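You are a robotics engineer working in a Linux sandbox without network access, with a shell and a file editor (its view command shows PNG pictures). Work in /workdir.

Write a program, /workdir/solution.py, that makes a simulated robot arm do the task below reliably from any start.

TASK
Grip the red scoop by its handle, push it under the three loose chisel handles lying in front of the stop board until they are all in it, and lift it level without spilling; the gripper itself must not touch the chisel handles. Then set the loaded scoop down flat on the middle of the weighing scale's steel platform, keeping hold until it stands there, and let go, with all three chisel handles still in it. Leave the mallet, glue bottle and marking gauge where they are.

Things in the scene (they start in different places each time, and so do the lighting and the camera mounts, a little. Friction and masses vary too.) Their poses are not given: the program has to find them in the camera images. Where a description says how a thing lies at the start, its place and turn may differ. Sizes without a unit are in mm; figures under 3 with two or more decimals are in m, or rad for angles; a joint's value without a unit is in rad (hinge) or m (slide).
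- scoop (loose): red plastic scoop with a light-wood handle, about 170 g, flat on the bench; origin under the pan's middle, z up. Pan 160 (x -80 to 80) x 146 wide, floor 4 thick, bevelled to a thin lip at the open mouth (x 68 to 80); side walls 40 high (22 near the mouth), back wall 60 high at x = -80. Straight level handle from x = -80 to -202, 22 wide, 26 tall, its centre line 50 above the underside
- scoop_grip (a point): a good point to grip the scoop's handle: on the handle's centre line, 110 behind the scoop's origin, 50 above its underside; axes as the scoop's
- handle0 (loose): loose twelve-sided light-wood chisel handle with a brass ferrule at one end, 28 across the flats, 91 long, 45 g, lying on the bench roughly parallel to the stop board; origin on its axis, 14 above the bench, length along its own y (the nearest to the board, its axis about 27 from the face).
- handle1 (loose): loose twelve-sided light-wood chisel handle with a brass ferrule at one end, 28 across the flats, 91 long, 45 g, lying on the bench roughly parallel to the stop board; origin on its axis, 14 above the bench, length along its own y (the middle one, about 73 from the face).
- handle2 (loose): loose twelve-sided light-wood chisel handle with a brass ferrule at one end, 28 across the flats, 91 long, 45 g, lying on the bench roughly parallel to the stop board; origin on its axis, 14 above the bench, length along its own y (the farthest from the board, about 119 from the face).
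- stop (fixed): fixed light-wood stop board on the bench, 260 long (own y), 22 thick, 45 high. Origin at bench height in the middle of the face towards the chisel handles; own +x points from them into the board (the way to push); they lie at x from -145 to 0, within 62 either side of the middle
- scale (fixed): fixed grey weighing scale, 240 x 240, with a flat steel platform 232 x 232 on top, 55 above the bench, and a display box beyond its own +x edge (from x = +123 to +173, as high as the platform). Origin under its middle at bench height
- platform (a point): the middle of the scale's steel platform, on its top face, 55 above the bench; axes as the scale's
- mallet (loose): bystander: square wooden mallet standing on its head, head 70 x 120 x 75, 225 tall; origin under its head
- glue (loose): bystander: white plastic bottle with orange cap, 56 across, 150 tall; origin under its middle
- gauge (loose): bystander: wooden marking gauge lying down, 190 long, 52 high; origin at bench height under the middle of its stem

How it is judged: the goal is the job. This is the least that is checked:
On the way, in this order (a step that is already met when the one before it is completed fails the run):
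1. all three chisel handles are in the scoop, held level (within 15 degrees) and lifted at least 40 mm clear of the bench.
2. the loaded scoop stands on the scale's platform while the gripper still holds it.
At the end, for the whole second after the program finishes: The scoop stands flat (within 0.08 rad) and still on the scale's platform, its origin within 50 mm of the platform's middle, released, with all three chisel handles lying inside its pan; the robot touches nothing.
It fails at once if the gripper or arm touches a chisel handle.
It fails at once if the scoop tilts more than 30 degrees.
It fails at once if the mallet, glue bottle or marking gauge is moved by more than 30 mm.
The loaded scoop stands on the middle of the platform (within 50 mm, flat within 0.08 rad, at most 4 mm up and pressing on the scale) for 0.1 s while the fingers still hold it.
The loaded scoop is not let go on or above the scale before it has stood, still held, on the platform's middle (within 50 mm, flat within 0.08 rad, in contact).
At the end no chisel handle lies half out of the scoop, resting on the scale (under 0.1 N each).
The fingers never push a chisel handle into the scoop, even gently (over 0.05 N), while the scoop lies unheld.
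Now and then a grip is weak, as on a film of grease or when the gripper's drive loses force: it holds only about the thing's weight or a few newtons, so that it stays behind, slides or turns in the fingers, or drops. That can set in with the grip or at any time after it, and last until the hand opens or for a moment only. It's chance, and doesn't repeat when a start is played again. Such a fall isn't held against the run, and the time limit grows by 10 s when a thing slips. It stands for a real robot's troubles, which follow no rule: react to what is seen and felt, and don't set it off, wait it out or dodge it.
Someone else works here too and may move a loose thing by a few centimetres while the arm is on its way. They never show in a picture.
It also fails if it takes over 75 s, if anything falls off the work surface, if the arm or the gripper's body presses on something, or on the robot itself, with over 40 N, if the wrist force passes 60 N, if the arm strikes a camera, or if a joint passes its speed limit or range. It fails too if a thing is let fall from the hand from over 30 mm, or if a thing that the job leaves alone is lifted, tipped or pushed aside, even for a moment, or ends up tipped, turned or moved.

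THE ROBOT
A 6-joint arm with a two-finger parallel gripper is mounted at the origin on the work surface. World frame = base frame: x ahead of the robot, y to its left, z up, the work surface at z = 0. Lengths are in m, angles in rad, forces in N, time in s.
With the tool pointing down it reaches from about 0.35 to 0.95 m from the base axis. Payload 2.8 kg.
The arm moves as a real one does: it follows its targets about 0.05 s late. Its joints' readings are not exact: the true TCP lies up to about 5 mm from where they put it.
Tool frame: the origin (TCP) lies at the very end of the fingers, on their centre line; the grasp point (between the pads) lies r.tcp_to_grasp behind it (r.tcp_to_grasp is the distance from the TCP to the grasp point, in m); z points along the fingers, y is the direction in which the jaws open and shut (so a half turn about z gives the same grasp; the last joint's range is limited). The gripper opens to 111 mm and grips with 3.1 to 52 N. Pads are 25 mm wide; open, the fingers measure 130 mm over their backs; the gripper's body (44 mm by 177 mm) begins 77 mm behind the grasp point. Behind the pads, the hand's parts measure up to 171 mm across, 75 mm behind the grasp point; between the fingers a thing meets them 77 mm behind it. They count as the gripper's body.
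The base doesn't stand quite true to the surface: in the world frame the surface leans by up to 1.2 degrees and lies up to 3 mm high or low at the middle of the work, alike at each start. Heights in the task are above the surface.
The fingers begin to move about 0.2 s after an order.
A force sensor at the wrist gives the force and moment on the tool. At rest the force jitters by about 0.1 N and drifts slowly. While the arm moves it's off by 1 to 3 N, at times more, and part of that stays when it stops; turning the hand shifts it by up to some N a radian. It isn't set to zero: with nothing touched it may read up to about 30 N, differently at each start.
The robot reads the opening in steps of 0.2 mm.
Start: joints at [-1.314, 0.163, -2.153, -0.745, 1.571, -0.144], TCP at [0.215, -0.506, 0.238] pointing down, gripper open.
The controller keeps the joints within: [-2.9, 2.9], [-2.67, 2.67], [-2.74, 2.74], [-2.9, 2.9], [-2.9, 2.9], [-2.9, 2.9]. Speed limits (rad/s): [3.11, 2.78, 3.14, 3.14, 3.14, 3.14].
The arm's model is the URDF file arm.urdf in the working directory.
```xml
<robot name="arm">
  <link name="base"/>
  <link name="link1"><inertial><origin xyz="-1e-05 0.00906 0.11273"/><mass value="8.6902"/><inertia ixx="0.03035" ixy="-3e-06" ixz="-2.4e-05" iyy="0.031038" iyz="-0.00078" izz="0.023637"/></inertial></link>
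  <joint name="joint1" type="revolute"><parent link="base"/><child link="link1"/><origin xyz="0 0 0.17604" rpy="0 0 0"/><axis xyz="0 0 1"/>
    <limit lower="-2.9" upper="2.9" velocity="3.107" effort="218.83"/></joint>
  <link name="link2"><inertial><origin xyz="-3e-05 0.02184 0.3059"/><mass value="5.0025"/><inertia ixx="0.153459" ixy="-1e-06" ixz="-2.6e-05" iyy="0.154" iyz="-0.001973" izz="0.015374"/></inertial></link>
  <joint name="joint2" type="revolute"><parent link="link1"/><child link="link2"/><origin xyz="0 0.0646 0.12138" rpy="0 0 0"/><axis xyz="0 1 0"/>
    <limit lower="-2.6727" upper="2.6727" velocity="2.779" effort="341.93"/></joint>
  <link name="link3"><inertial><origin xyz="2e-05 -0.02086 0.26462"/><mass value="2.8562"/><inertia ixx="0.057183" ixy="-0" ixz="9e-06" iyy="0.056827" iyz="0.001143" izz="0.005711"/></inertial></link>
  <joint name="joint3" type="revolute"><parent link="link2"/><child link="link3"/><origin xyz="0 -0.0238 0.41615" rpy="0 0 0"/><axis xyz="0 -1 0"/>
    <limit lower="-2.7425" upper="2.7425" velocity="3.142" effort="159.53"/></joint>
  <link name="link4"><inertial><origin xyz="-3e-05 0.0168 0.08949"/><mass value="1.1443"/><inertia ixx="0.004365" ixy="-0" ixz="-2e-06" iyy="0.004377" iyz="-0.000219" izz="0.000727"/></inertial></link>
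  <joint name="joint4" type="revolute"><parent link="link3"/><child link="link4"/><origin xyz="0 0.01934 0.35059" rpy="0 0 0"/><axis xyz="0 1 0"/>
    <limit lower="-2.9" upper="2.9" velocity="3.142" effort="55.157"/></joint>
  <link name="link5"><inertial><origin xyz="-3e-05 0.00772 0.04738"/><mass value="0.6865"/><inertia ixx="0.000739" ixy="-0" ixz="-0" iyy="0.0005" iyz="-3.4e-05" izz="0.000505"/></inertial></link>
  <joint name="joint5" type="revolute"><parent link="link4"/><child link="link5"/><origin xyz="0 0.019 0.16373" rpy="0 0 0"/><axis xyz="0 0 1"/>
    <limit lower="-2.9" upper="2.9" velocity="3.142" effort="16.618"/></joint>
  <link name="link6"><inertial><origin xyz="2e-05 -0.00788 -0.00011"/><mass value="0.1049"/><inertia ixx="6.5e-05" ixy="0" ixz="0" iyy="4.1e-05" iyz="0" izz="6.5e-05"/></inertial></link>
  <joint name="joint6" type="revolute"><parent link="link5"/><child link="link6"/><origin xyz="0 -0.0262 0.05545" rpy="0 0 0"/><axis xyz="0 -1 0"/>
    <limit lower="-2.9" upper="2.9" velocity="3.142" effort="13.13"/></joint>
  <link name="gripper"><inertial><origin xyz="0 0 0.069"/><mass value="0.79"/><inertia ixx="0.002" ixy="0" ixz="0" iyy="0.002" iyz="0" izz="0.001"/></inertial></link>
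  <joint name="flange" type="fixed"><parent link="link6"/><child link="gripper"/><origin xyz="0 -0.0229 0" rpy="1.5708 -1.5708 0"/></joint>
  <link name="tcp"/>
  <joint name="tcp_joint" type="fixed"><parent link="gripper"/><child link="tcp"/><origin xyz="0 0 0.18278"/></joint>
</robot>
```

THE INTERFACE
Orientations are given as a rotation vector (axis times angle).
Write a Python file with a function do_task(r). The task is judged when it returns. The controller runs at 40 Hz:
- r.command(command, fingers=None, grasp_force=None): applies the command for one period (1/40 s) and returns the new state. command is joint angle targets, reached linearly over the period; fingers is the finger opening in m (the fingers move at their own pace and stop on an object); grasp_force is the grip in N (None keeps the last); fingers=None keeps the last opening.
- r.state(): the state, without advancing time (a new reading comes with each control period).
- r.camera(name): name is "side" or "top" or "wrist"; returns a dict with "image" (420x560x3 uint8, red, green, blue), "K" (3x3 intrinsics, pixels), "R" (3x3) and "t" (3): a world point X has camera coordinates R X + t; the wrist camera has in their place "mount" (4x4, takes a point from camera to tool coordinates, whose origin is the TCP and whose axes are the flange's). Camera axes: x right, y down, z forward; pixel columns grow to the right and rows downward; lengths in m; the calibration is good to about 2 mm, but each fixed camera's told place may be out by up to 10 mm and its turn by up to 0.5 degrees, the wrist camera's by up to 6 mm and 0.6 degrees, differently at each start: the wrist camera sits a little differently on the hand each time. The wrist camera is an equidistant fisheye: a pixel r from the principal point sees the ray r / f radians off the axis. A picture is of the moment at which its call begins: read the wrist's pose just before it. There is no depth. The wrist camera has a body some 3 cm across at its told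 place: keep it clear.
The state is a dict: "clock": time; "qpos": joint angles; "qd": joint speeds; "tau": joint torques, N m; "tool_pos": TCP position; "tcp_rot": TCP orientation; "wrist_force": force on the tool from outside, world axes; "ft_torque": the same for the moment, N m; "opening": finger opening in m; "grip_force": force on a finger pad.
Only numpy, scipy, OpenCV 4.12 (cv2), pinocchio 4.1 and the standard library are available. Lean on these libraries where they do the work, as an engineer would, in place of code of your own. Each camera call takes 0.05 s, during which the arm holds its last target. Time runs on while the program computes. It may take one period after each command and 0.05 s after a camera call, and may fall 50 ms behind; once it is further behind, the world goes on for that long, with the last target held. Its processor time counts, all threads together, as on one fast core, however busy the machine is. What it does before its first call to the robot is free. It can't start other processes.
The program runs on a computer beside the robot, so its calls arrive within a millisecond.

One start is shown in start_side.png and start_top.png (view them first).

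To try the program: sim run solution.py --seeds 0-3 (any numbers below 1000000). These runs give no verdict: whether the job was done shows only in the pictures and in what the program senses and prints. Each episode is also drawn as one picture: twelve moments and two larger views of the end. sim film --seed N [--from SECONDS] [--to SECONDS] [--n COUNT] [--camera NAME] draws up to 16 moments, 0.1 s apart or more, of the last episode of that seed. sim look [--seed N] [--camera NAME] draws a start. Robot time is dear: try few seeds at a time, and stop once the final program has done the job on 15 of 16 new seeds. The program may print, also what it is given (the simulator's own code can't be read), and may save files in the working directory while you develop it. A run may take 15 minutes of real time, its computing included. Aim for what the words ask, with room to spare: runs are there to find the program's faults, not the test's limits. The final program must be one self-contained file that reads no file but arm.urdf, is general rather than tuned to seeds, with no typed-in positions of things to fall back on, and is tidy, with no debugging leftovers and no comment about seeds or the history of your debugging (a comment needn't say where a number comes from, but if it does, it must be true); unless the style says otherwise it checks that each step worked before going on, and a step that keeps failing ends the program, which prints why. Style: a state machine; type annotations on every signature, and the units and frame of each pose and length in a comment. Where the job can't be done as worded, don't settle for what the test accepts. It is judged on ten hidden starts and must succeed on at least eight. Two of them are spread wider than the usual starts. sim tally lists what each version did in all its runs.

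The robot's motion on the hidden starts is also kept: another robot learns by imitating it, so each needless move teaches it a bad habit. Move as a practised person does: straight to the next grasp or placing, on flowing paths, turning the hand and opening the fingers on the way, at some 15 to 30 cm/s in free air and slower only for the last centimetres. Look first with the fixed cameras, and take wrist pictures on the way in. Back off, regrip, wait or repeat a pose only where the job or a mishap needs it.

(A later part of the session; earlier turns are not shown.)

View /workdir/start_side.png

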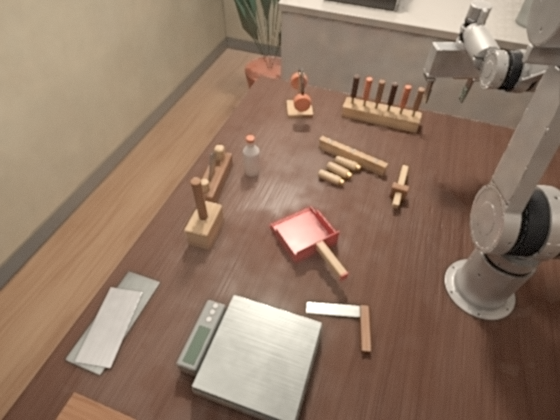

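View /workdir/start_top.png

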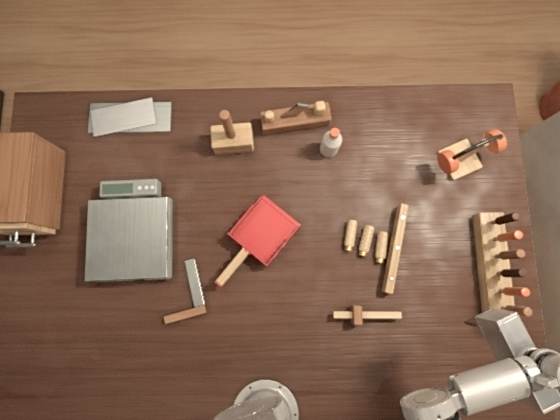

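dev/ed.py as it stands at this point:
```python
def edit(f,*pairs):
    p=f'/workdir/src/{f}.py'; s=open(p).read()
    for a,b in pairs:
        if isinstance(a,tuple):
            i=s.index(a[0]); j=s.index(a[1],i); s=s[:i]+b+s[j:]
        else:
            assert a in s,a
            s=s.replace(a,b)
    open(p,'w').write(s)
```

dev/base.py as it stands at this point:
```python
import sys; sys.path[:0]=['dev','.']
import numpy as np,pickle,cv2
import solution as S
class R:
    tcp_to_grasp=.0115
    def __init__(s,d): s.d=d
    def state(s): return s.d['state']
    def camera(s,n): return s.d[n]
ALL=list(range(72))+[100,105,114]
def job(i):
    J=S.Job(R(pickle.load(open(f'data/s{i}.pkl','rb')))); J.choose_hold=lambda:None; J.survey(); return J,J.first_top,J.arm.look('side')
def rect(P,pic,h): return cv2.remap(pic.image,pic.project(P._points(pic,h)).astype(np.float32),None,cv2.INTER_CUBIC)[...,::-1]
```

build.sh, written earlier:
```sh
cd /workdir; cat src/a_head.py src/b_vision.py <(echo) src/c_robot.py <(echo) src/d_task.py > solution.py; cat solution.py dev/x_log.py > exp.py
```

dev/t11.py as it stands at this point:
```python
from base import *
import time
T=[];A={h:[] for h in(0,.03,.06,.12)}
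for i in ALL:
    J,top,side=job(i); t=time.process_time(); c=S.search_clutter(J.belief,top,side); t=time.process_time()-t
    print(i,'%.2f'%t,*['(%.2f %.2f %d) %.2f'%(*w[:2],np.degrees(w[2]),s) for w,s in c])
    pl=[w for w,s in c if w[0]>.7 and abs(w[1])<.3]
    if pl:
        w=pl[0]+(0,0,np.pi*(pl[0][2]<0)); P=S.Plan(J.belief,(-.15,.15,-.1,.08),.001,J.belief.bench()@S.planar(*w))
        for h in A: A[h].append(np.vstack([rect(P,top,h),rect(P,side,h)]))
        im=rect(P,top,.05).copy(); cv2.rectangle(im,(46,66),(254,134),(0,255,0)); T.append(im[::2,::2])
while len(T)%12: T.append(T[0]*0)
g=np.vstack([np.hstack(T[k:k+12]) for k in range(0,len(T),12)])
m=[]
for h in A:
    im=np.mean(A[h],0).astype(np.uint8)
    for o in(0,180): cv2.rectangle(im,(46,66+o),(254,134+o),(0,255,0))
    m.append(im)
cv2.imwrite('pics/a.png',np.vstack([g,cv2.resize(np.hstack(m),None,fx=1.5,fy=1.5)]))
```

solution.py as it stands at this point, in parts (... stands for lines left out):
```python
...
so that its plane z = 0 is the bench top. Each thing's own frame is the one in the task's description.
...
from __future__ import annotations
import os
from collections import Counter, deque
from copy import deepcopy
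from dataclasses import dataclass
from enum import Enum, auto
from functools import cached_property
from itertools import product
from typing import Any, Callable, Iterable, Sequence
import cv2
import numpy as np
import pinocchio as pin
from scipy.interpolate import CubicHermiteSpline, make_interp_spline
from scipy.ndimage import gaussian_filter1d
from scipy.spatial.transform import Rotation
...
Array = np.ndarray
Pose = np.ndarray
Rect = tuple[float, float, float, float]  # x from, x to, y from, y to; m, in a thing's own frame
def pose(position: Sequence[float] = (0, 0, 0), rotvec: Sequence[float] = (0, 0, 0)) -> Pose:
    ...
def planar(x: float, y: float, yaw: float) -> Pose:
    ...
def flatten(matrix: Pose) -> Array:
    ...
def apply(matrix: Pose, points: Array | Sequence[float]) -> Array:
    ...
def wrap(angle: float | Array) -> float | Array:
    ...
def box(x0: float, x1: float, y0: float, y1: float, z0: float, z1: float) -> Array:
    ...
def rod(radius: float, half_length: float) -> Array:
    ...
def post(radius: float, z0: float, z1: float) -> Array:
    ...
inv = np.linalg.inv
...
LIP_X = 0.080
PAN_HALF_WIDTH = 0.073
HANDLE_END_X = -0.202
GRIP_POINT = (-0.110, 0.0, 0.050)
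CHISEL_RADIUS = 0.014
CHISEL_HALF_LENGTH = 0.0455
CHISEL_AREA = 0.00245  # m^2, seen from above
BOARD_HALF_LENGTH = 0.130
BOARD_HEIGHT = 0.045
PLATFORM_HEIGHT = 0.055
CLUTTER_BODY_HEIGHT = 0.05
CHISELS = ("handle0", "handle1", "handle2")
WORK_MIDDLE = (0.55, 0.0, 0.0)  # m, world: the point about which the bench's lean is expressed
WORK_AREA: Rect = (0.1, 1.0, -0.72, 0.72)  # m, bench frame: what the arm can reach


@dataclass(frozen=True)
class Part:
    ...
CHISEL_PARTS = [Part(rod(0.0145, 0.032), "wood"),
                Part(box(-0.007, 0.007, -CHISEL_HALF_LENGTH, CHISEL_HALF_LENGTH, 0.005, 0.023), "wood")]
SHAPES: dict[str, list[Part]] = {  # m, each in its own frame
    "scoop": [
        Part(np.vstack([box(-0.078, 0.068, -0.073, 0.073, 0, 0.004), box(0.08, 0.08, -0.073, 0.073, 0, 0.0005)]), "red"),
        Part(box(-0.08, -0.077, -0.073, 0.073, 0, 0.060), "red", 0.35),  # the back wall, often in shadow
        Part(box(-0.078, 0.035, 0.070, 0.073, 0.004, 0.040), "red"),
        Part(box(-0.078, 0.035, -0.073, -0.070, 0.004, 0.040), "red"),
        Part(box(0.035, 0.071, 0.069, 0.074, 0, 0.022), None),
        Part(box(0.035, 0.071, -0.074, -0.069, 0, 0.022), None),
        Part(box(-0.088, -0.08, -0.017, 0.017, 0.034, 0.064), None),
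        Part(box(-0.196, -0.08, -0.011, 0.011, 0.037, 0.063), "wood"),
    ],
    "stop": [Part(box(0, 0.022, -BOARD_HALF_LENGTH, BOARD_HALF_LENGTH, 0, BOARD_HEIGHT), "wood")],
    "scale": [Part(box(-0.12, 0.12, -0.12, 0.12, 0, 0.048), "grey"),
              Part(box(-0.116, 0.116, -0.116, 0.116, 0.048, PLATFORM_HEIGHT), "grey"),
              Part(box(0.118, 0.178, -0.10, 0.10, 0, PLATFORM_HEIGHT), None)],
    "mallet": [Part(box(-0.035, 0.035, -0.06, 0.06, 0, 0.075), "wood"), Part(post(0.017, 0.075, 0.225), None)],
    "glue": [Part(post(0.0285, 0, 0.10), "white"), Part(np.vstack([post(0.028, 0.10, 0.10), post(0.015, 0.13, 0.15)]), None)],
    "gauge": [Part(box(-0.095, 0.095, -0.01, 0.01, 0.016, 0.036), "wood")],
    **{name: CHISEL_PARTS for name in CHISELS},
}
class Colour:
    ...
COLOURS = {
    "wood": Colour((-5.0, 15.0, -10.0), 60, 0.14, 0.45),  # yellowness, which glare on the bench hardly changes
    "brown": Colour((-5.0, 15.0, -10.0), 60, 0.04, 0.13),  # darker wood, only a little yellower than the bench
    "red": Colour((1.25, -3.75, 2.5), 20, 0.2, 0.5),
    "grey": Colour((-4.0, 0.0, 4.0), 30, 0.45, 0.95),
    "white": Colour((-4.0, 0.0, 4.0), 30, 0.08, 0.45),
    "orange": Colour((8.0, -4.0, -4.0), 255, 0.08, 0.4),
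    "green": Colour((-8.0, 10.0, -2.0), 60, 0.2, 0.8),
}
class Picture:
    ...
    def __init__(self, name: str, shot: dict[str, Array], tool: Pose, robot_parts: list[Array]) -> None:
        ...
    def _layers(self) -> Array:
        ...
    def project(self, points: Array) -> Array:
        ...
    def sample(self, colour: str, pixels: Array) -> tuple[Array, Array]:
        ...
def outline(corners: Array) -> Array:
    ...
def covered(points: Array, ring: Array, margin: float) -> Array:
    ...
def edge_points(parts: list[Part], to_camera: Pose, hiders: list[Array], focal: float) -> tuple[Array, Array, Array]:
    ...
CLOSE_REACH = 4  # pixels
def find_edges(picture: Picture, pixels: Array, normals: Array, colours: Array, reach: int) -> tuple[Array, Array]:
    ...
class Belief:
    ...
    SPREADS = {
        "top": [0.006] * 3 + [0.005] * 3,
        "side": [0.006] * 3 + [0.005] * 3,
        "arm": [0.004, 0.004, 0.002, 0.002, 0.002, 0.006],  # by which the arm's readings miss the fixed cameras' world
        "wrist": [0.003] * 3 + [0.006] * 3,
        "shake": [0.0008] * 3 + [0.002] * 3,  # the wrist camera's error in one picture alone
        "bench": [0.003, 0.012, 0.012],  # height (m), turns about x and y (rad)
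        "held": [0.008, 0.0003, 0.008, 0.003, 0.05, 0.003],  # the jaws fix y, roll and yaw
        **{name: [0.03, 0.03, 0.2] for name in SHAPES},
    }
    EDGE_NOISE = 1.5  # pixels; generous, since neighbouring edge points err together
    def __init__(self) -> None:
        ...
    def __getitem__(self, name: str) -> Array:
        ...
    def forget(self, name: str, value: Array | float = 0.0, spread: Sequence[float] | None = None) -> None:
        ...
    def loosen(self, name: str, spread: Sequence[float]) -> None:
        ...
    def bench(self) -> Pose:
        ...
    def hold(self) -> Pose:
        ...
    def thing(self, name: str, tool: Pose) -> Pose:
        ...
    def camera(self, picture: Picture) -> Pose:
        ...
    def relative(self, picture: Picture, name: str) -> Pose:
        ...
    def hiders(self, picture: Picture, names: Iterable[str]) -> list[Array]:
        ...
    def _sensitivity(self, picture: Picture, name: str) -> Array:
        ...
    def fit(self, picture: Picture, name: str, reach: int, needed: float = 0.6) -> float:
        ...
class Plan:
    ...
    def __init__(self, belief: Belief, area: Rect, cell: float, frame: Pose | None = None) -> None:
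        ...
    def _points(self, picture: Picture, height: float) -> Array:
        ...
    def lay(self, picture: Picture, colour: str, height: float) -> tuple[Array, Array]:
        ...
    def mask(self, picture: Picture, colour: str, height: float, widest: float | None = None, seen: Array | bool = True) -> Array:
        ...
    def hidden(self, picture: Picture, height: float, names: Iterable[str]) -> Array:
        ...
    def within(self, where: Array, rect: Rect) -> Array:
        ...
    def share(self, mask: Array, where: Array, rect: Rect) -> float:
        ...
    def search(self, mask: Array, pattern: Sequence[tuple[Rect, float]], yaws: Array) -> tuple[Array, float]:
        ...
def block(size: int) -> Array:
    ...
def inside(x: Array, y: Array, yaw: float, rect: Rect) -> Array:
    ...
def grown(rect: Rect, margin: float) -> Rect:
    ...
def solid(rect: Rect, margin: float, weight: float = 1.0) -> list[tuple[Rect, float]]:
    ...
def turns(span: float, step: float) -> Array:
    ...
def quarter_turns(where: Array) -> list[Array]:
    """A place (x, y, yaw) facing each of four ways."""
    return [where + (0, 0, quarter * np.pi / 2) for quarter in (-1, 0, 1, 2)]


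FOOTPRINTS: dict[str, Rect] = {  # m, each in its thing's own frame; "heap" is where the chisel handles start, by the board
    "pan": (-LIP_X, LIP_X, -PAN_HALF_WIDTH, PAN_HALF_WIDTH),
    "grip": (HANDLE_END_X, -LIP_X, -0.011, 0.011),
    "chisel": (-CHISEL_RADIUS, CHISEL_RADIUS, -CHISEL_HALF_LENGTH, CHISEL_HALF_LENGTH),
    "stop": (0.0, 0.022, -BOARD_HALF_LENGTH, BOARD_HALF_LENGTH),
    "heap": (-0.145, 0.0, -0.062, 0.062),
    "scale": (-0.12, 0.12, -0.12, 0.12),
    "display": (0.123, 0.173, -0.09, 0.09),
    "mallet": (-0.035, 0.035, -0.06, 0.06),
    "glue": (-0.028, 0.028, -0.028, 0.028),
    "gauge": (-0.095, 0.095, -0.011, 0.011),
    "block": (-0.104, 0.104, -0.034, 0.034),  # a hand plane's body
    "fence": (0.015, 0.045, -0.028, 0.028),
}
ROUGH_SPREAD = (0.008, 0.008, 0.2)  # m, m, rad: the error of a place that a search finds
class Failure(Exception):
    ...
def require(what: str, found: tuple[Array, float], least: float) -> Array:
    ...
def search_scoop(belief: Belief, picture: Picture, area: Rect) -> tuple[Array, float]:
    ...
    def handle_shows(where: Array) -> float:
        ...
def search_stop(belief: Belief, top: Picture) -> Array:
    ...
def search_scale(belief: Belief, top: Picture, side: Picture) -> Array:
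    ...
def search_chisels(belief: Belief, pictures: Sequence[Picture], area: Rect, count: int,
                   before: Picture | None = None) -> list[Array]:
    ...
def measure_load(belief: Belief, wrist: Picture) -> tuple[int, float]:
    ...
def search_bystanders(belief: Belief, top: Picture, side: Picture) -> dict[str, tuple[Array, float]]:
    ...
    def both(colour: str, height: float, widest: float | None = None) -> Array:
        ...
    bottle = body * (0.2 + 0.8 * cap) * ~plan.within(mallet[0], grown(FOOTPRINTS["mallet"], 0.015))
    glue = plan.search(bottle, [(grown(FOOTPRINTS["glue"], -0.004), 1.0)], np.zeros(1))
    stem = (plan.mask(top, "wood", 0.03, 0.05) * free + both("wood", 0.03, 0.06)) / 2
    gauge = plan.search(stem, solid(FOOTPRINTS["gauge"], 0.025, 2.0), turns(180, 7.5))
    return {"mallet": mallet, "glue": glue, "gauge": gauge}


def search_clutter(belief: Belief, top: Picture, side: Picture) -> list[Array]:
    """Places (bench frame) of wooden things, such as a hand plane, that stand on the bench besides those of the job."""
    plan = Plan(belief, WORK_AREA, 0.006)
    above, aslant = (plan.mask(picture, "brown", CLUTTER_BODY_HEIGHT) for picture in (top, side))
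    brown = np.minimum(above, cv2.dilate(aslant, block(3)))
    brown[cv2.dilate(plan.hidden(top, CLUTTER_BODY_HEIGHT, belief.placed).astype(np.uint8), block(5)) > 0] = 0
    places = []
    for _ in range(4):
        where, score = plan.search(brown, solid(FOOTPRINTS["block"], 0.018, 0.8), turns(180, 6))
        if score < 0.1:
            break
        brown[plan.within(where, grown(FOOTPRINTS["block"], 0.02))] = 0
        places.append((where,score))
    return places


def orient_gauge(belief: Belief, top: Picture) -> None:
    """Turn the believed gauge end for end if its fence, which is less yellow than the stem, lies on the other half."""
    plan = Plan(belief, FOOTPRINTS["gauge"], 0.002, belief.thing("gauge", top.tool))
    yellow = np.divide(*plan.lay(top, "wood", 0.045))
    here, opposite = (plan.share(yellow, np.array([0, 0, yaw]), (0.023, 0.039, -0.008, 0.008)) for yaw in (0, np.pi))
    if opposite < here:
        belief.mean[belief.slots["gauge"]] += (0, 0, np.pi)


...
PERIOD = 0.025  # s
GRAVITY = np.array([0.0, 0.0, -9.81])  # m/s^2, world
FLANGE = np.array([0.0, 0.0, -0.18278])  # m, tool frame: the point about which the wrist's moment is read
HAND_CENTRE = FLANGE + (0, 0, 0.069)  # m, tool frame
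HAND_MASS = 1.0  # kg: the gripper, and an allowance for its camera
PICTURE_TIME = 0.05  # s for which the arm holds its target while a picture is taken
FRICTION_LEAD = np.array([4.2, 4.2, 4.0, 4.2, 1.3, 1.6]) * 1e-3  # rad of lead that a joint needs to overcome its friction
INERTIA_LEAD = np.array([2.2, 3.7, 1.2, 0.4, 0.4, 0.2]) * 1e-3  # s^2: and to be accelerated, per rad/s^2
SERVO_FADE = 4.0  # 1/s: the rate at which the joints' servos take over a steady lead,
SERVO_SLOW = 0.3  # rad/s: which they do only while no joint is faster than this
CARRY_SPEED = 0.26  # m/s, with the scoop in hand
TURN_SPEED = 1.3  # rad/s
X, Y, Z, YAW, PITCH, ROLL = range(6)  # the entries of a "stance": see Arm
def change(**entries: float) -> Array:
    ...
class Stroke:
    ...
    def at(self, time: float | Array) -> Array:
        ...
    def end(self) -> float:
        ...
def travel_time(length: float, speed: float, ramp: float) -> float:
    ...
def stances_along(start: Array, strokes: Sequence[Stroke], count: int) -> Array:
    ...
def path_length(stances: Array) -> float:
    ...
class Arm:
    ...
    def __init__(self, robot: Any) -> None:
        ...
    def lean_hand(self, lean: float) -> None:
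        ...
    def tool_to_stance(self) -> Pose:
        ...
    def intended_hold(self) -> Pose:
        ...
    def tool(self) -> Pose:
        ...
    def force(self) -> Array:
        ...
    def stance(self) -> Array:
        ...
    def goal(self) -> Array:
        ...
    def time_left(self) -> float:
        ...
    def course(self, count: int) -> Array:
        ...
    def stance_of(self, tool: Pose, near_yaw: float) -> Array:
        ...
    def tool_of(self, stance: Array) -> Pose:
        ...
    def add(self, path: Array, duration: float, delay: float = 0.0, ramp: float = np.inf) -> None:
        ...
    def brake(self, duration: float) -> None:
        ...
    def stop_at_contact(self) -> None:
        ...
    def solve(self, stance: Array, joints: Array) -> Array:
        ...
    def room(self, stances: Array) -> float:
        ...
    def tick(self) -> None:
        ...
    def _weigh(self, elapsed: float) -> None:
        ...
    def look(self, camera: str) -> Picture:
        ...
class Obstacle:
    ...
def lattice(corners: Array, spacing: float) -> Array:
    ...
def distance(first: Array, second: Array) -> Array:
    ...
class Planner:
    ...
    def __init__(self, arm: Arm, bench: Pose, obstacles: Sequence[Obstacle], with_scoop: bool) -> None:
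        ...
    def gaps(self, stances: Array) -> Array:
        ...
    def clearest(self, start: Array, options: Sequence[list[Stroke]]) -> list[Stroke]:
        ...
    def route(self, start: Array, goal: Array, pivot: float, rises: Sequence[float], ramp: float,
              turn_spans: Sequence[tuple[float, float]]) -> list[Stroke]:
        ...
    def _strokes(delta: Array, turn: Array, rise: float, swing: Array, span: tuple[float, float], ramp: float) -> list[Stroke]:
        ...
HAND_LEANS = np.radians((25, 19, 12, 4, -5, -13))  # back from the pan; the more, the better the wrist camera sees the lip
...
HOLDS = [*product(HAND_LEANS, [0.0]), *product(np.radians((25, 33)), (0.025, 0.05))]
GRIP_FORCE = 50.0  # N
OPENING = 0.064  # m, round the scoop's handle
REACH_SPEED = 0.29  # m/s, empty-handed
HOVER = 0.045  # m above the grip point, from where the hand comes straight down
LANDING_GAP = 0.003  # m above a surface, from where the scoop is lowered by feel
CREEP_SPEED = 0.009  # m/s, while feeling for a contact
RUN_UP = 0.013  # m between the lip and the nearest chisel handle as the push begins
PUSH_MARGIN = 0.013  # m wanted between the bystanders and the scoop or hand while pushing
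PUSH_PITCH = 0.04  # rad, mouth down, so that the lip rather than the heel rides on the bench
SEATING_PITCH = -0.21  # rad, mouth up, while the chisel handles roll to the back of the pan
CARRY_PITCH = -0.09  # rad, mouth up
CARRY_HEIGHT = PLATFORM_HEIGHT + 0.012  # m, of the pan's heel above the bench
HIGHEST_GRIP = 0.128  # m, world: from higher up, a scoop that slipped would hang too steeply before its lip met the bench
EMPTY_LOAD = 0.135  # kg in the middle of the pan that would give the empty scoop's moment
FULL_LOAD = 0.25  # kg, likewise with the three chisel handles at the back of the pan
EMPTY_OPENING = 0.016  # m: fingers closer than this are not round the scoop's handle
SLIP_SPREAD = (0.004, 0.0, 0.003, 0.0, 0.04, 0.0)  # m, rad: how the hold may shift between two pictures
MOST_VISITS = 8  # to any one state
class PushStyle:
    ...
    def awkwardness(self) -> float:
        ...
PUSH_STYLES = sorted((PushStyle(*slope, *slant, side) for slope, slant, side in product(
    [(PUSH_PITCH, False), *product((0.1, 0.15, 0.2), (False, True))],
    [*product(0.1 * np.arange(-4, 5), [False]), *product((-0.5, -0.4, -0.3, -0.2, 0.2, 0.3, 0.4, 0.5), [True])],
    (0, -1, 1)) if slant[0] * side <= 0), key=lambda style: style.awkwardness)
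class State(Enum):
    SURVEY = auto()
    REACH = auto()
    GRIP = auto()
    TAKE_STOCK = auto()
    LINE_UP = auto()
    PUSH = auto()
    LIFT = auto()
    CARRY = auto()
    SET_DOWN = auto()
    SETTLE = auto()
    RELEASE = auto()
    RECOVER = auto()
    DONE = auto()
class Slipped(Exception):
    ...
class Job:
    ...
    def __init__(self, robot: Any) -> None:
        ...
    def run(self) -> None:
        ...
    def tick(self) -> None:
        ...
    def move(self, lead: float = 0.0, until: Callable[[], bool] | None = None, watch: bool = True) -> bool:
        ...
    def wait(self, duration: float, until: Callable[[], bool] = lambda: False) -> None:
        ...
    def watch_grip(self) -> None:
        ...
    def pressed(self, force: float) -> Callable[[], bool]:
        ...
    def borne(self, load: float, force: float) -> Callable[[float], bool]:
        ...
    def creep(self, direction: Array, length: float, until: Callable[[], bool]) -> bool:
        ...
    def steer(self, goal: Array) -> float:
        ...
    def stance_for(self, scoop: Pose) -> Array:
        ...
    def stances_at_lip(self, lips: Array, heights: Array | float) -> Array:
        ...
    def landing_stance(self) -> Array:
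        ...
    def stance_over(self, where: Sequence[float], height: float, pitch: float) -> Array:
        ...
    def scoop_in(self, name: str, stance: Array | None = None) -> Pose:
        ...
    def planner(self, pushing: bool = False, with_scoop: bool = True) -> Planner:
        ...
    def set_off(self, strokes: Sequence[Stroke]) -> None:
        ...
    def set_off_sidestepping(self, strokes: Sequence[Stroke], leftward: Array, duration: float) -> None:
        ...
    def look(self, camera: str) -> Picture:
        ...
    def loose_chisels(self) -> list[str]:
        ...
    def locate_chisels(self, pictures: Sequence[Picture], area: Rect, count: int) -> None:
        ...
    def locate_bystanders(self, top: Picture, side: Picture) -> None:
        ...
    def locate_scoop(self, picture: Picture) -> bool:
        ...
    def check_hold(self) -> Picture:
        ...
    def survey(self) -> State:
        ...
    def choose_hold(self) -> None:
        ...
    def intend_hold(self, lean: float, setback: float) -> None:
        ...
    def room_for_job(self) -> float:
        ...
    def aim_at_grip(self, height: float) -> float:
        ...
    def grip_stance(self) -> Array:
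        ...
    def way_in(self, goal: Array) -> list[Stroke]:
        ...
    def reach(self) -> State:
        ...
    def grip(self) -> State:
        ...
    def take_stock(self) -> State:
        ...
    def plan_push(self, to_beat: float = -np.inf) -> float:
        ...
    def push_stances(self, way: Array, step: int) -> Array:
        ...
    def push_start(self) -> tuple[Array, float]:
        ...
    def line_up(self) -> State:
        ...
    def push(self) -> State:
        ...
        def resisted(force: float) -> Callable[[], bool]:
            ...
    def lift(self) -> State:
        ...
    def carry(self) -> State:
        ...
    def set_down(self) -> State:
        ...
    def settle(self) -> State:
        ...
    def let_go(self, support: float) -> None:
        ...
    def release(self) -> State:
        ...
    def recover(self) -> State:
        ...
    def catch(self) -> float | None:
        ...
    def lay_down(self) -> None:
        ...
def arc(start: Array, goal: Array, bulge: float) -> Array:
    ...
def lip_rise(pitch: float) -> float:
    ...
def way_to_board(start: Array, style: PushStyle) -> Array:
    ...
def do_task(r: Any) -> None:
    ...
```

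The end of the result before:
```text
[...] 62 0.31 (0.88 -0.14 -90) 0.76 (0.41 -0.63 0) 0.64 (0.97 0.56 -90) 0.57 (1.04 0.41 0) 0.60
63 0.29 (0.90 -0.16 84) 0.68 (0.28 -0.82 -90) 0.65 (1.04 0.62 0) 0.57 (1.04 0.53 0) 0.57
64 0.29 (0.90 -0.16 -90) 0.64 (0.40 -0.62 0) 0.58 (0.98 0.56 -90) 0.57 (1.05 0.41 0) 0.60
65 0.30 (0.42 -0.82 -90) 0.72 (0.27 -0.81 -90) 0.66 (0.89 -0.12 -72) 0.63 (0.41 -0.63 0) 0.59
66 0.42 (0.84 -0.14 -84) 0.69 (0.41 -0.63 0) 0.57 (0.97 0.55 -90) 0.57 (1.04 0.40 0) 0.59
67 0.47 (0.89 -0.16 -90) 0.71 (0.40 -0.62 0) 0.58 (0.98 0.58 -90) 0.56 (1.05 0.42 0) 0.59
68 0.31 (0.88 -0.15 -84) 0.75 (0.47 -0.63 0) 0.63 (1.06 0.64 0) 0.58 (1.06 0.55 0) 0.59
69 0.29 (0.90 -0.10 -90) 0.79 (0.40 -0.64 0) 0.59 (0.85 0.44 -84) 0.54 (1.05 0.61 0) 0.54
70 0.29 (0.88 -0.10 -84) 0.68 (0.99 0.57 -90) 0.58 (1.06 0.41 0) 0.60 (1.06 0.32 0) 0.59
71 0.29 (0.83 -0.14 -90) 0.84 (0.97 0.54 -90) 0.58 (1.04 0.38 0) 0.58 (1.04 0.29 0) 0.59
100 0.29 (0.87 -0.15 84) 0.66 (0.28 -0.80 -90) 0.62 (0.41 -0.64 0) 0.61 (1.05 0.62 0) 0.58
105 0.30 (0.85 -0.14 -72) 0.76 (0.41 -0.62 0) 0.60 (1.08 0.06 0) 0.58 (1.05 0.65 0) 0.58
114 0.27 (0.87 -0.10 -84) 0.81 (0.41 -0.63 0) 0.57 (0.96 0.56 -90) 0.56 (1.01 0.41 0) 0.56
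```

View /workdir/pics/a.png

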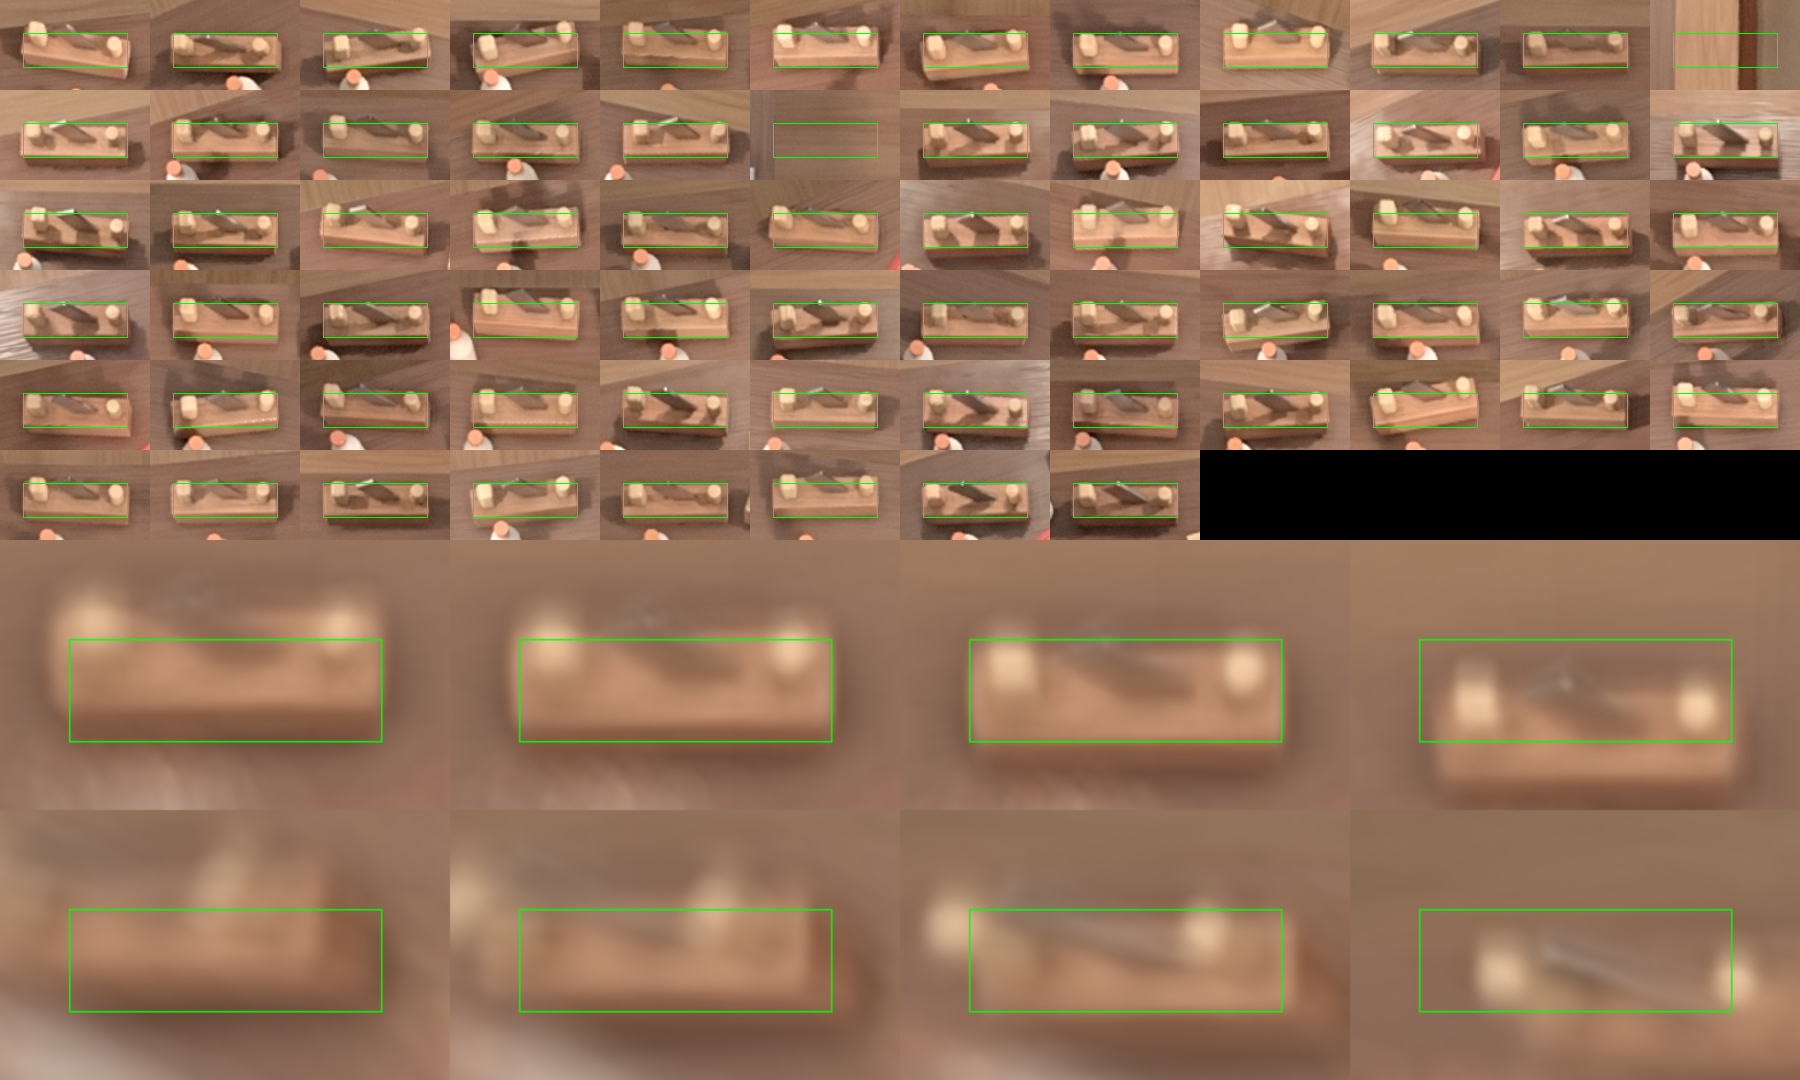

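```bash
cd /workdir && python - <<'E'
import sys
sys.path.insert(0,'dev')
from ed import edit
edit('b_vision',
('''    "block": (-0.104, 0.104, -0.034, 0.034),  # a hand plane's body
''',''),
('''CLUTTER_BODY_HEIGHT = 0.05
''',''),
(('def search_clutter','def orient_gauge'),'''def map_clutter(belief: Belief, top: Picture, side: Picture) -> tuple[Plan, Array]:
    """A plan of the bench, and each cell's signed distance (m) from wooden things, such as a plane, that the job omits."""
    plan, height = Plan(belief, WORK_AREA, 0.006), 0.05  # m
    above, aslant = (plan.mask(picture, "brown", height) for picture in (top, side))
    known_above, known_aslant = (cv2.dilate(plan.hidden(picture, height, belief.placed).astype(np.float32), block(5))
                                 for picture in (top, side))
    brown = np.minimum(above * (1 - known_above), np.maximum(cv2.dilate(aslant, block(3)), known_aslant))
    cores = cv2.dilate((cv2.blur(brown, (9, 9)) > 0.6).astype(np.uint8), block(13))  # thin or flecked patches have none
    taken = cv2.morphologyEx((cv2.blur(brown, (3, 3)) > 0.45) * cores, cv2.MORPH_CLOSE, block(7))
    outside, within = (cv2.distanceTransform(mask, cv2.DIST_L2, 5) for mask in (1 - taken, taken))
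    return plan, np.minimum((outside - within - 1) * plan.cell, 1.0)


'''))
E
bash dev/build.sh; cat > dev/t11.py <<'E'
from base import *
import time
T=[]
for i in ALL:
    J,top,side=job(i); t=time.process_time(); P,d=S.map_clutter(J.belief,top,side); t=time.process_time()-t
    im=rect(P,top,.05).copy(); c,_=cv2.findContours((d<=0).astype(np.uint8),cv2.RETR_LIST,1); cv2.drawContours(im,c,-1,(0,255,0)); T.append(im)
print(t)
while len(T)%13: T.append(T[0]*0)
cv2.imwrite('pics/a.png',np.vstack([np.hstack(T[k:k+13]) for k in range(0,len(T),13)]))
E
OMP_NUM_THREADS=1 python dev/t11.py
```

View /workdir/pics/a.png

```text
0.12632636599999358
```

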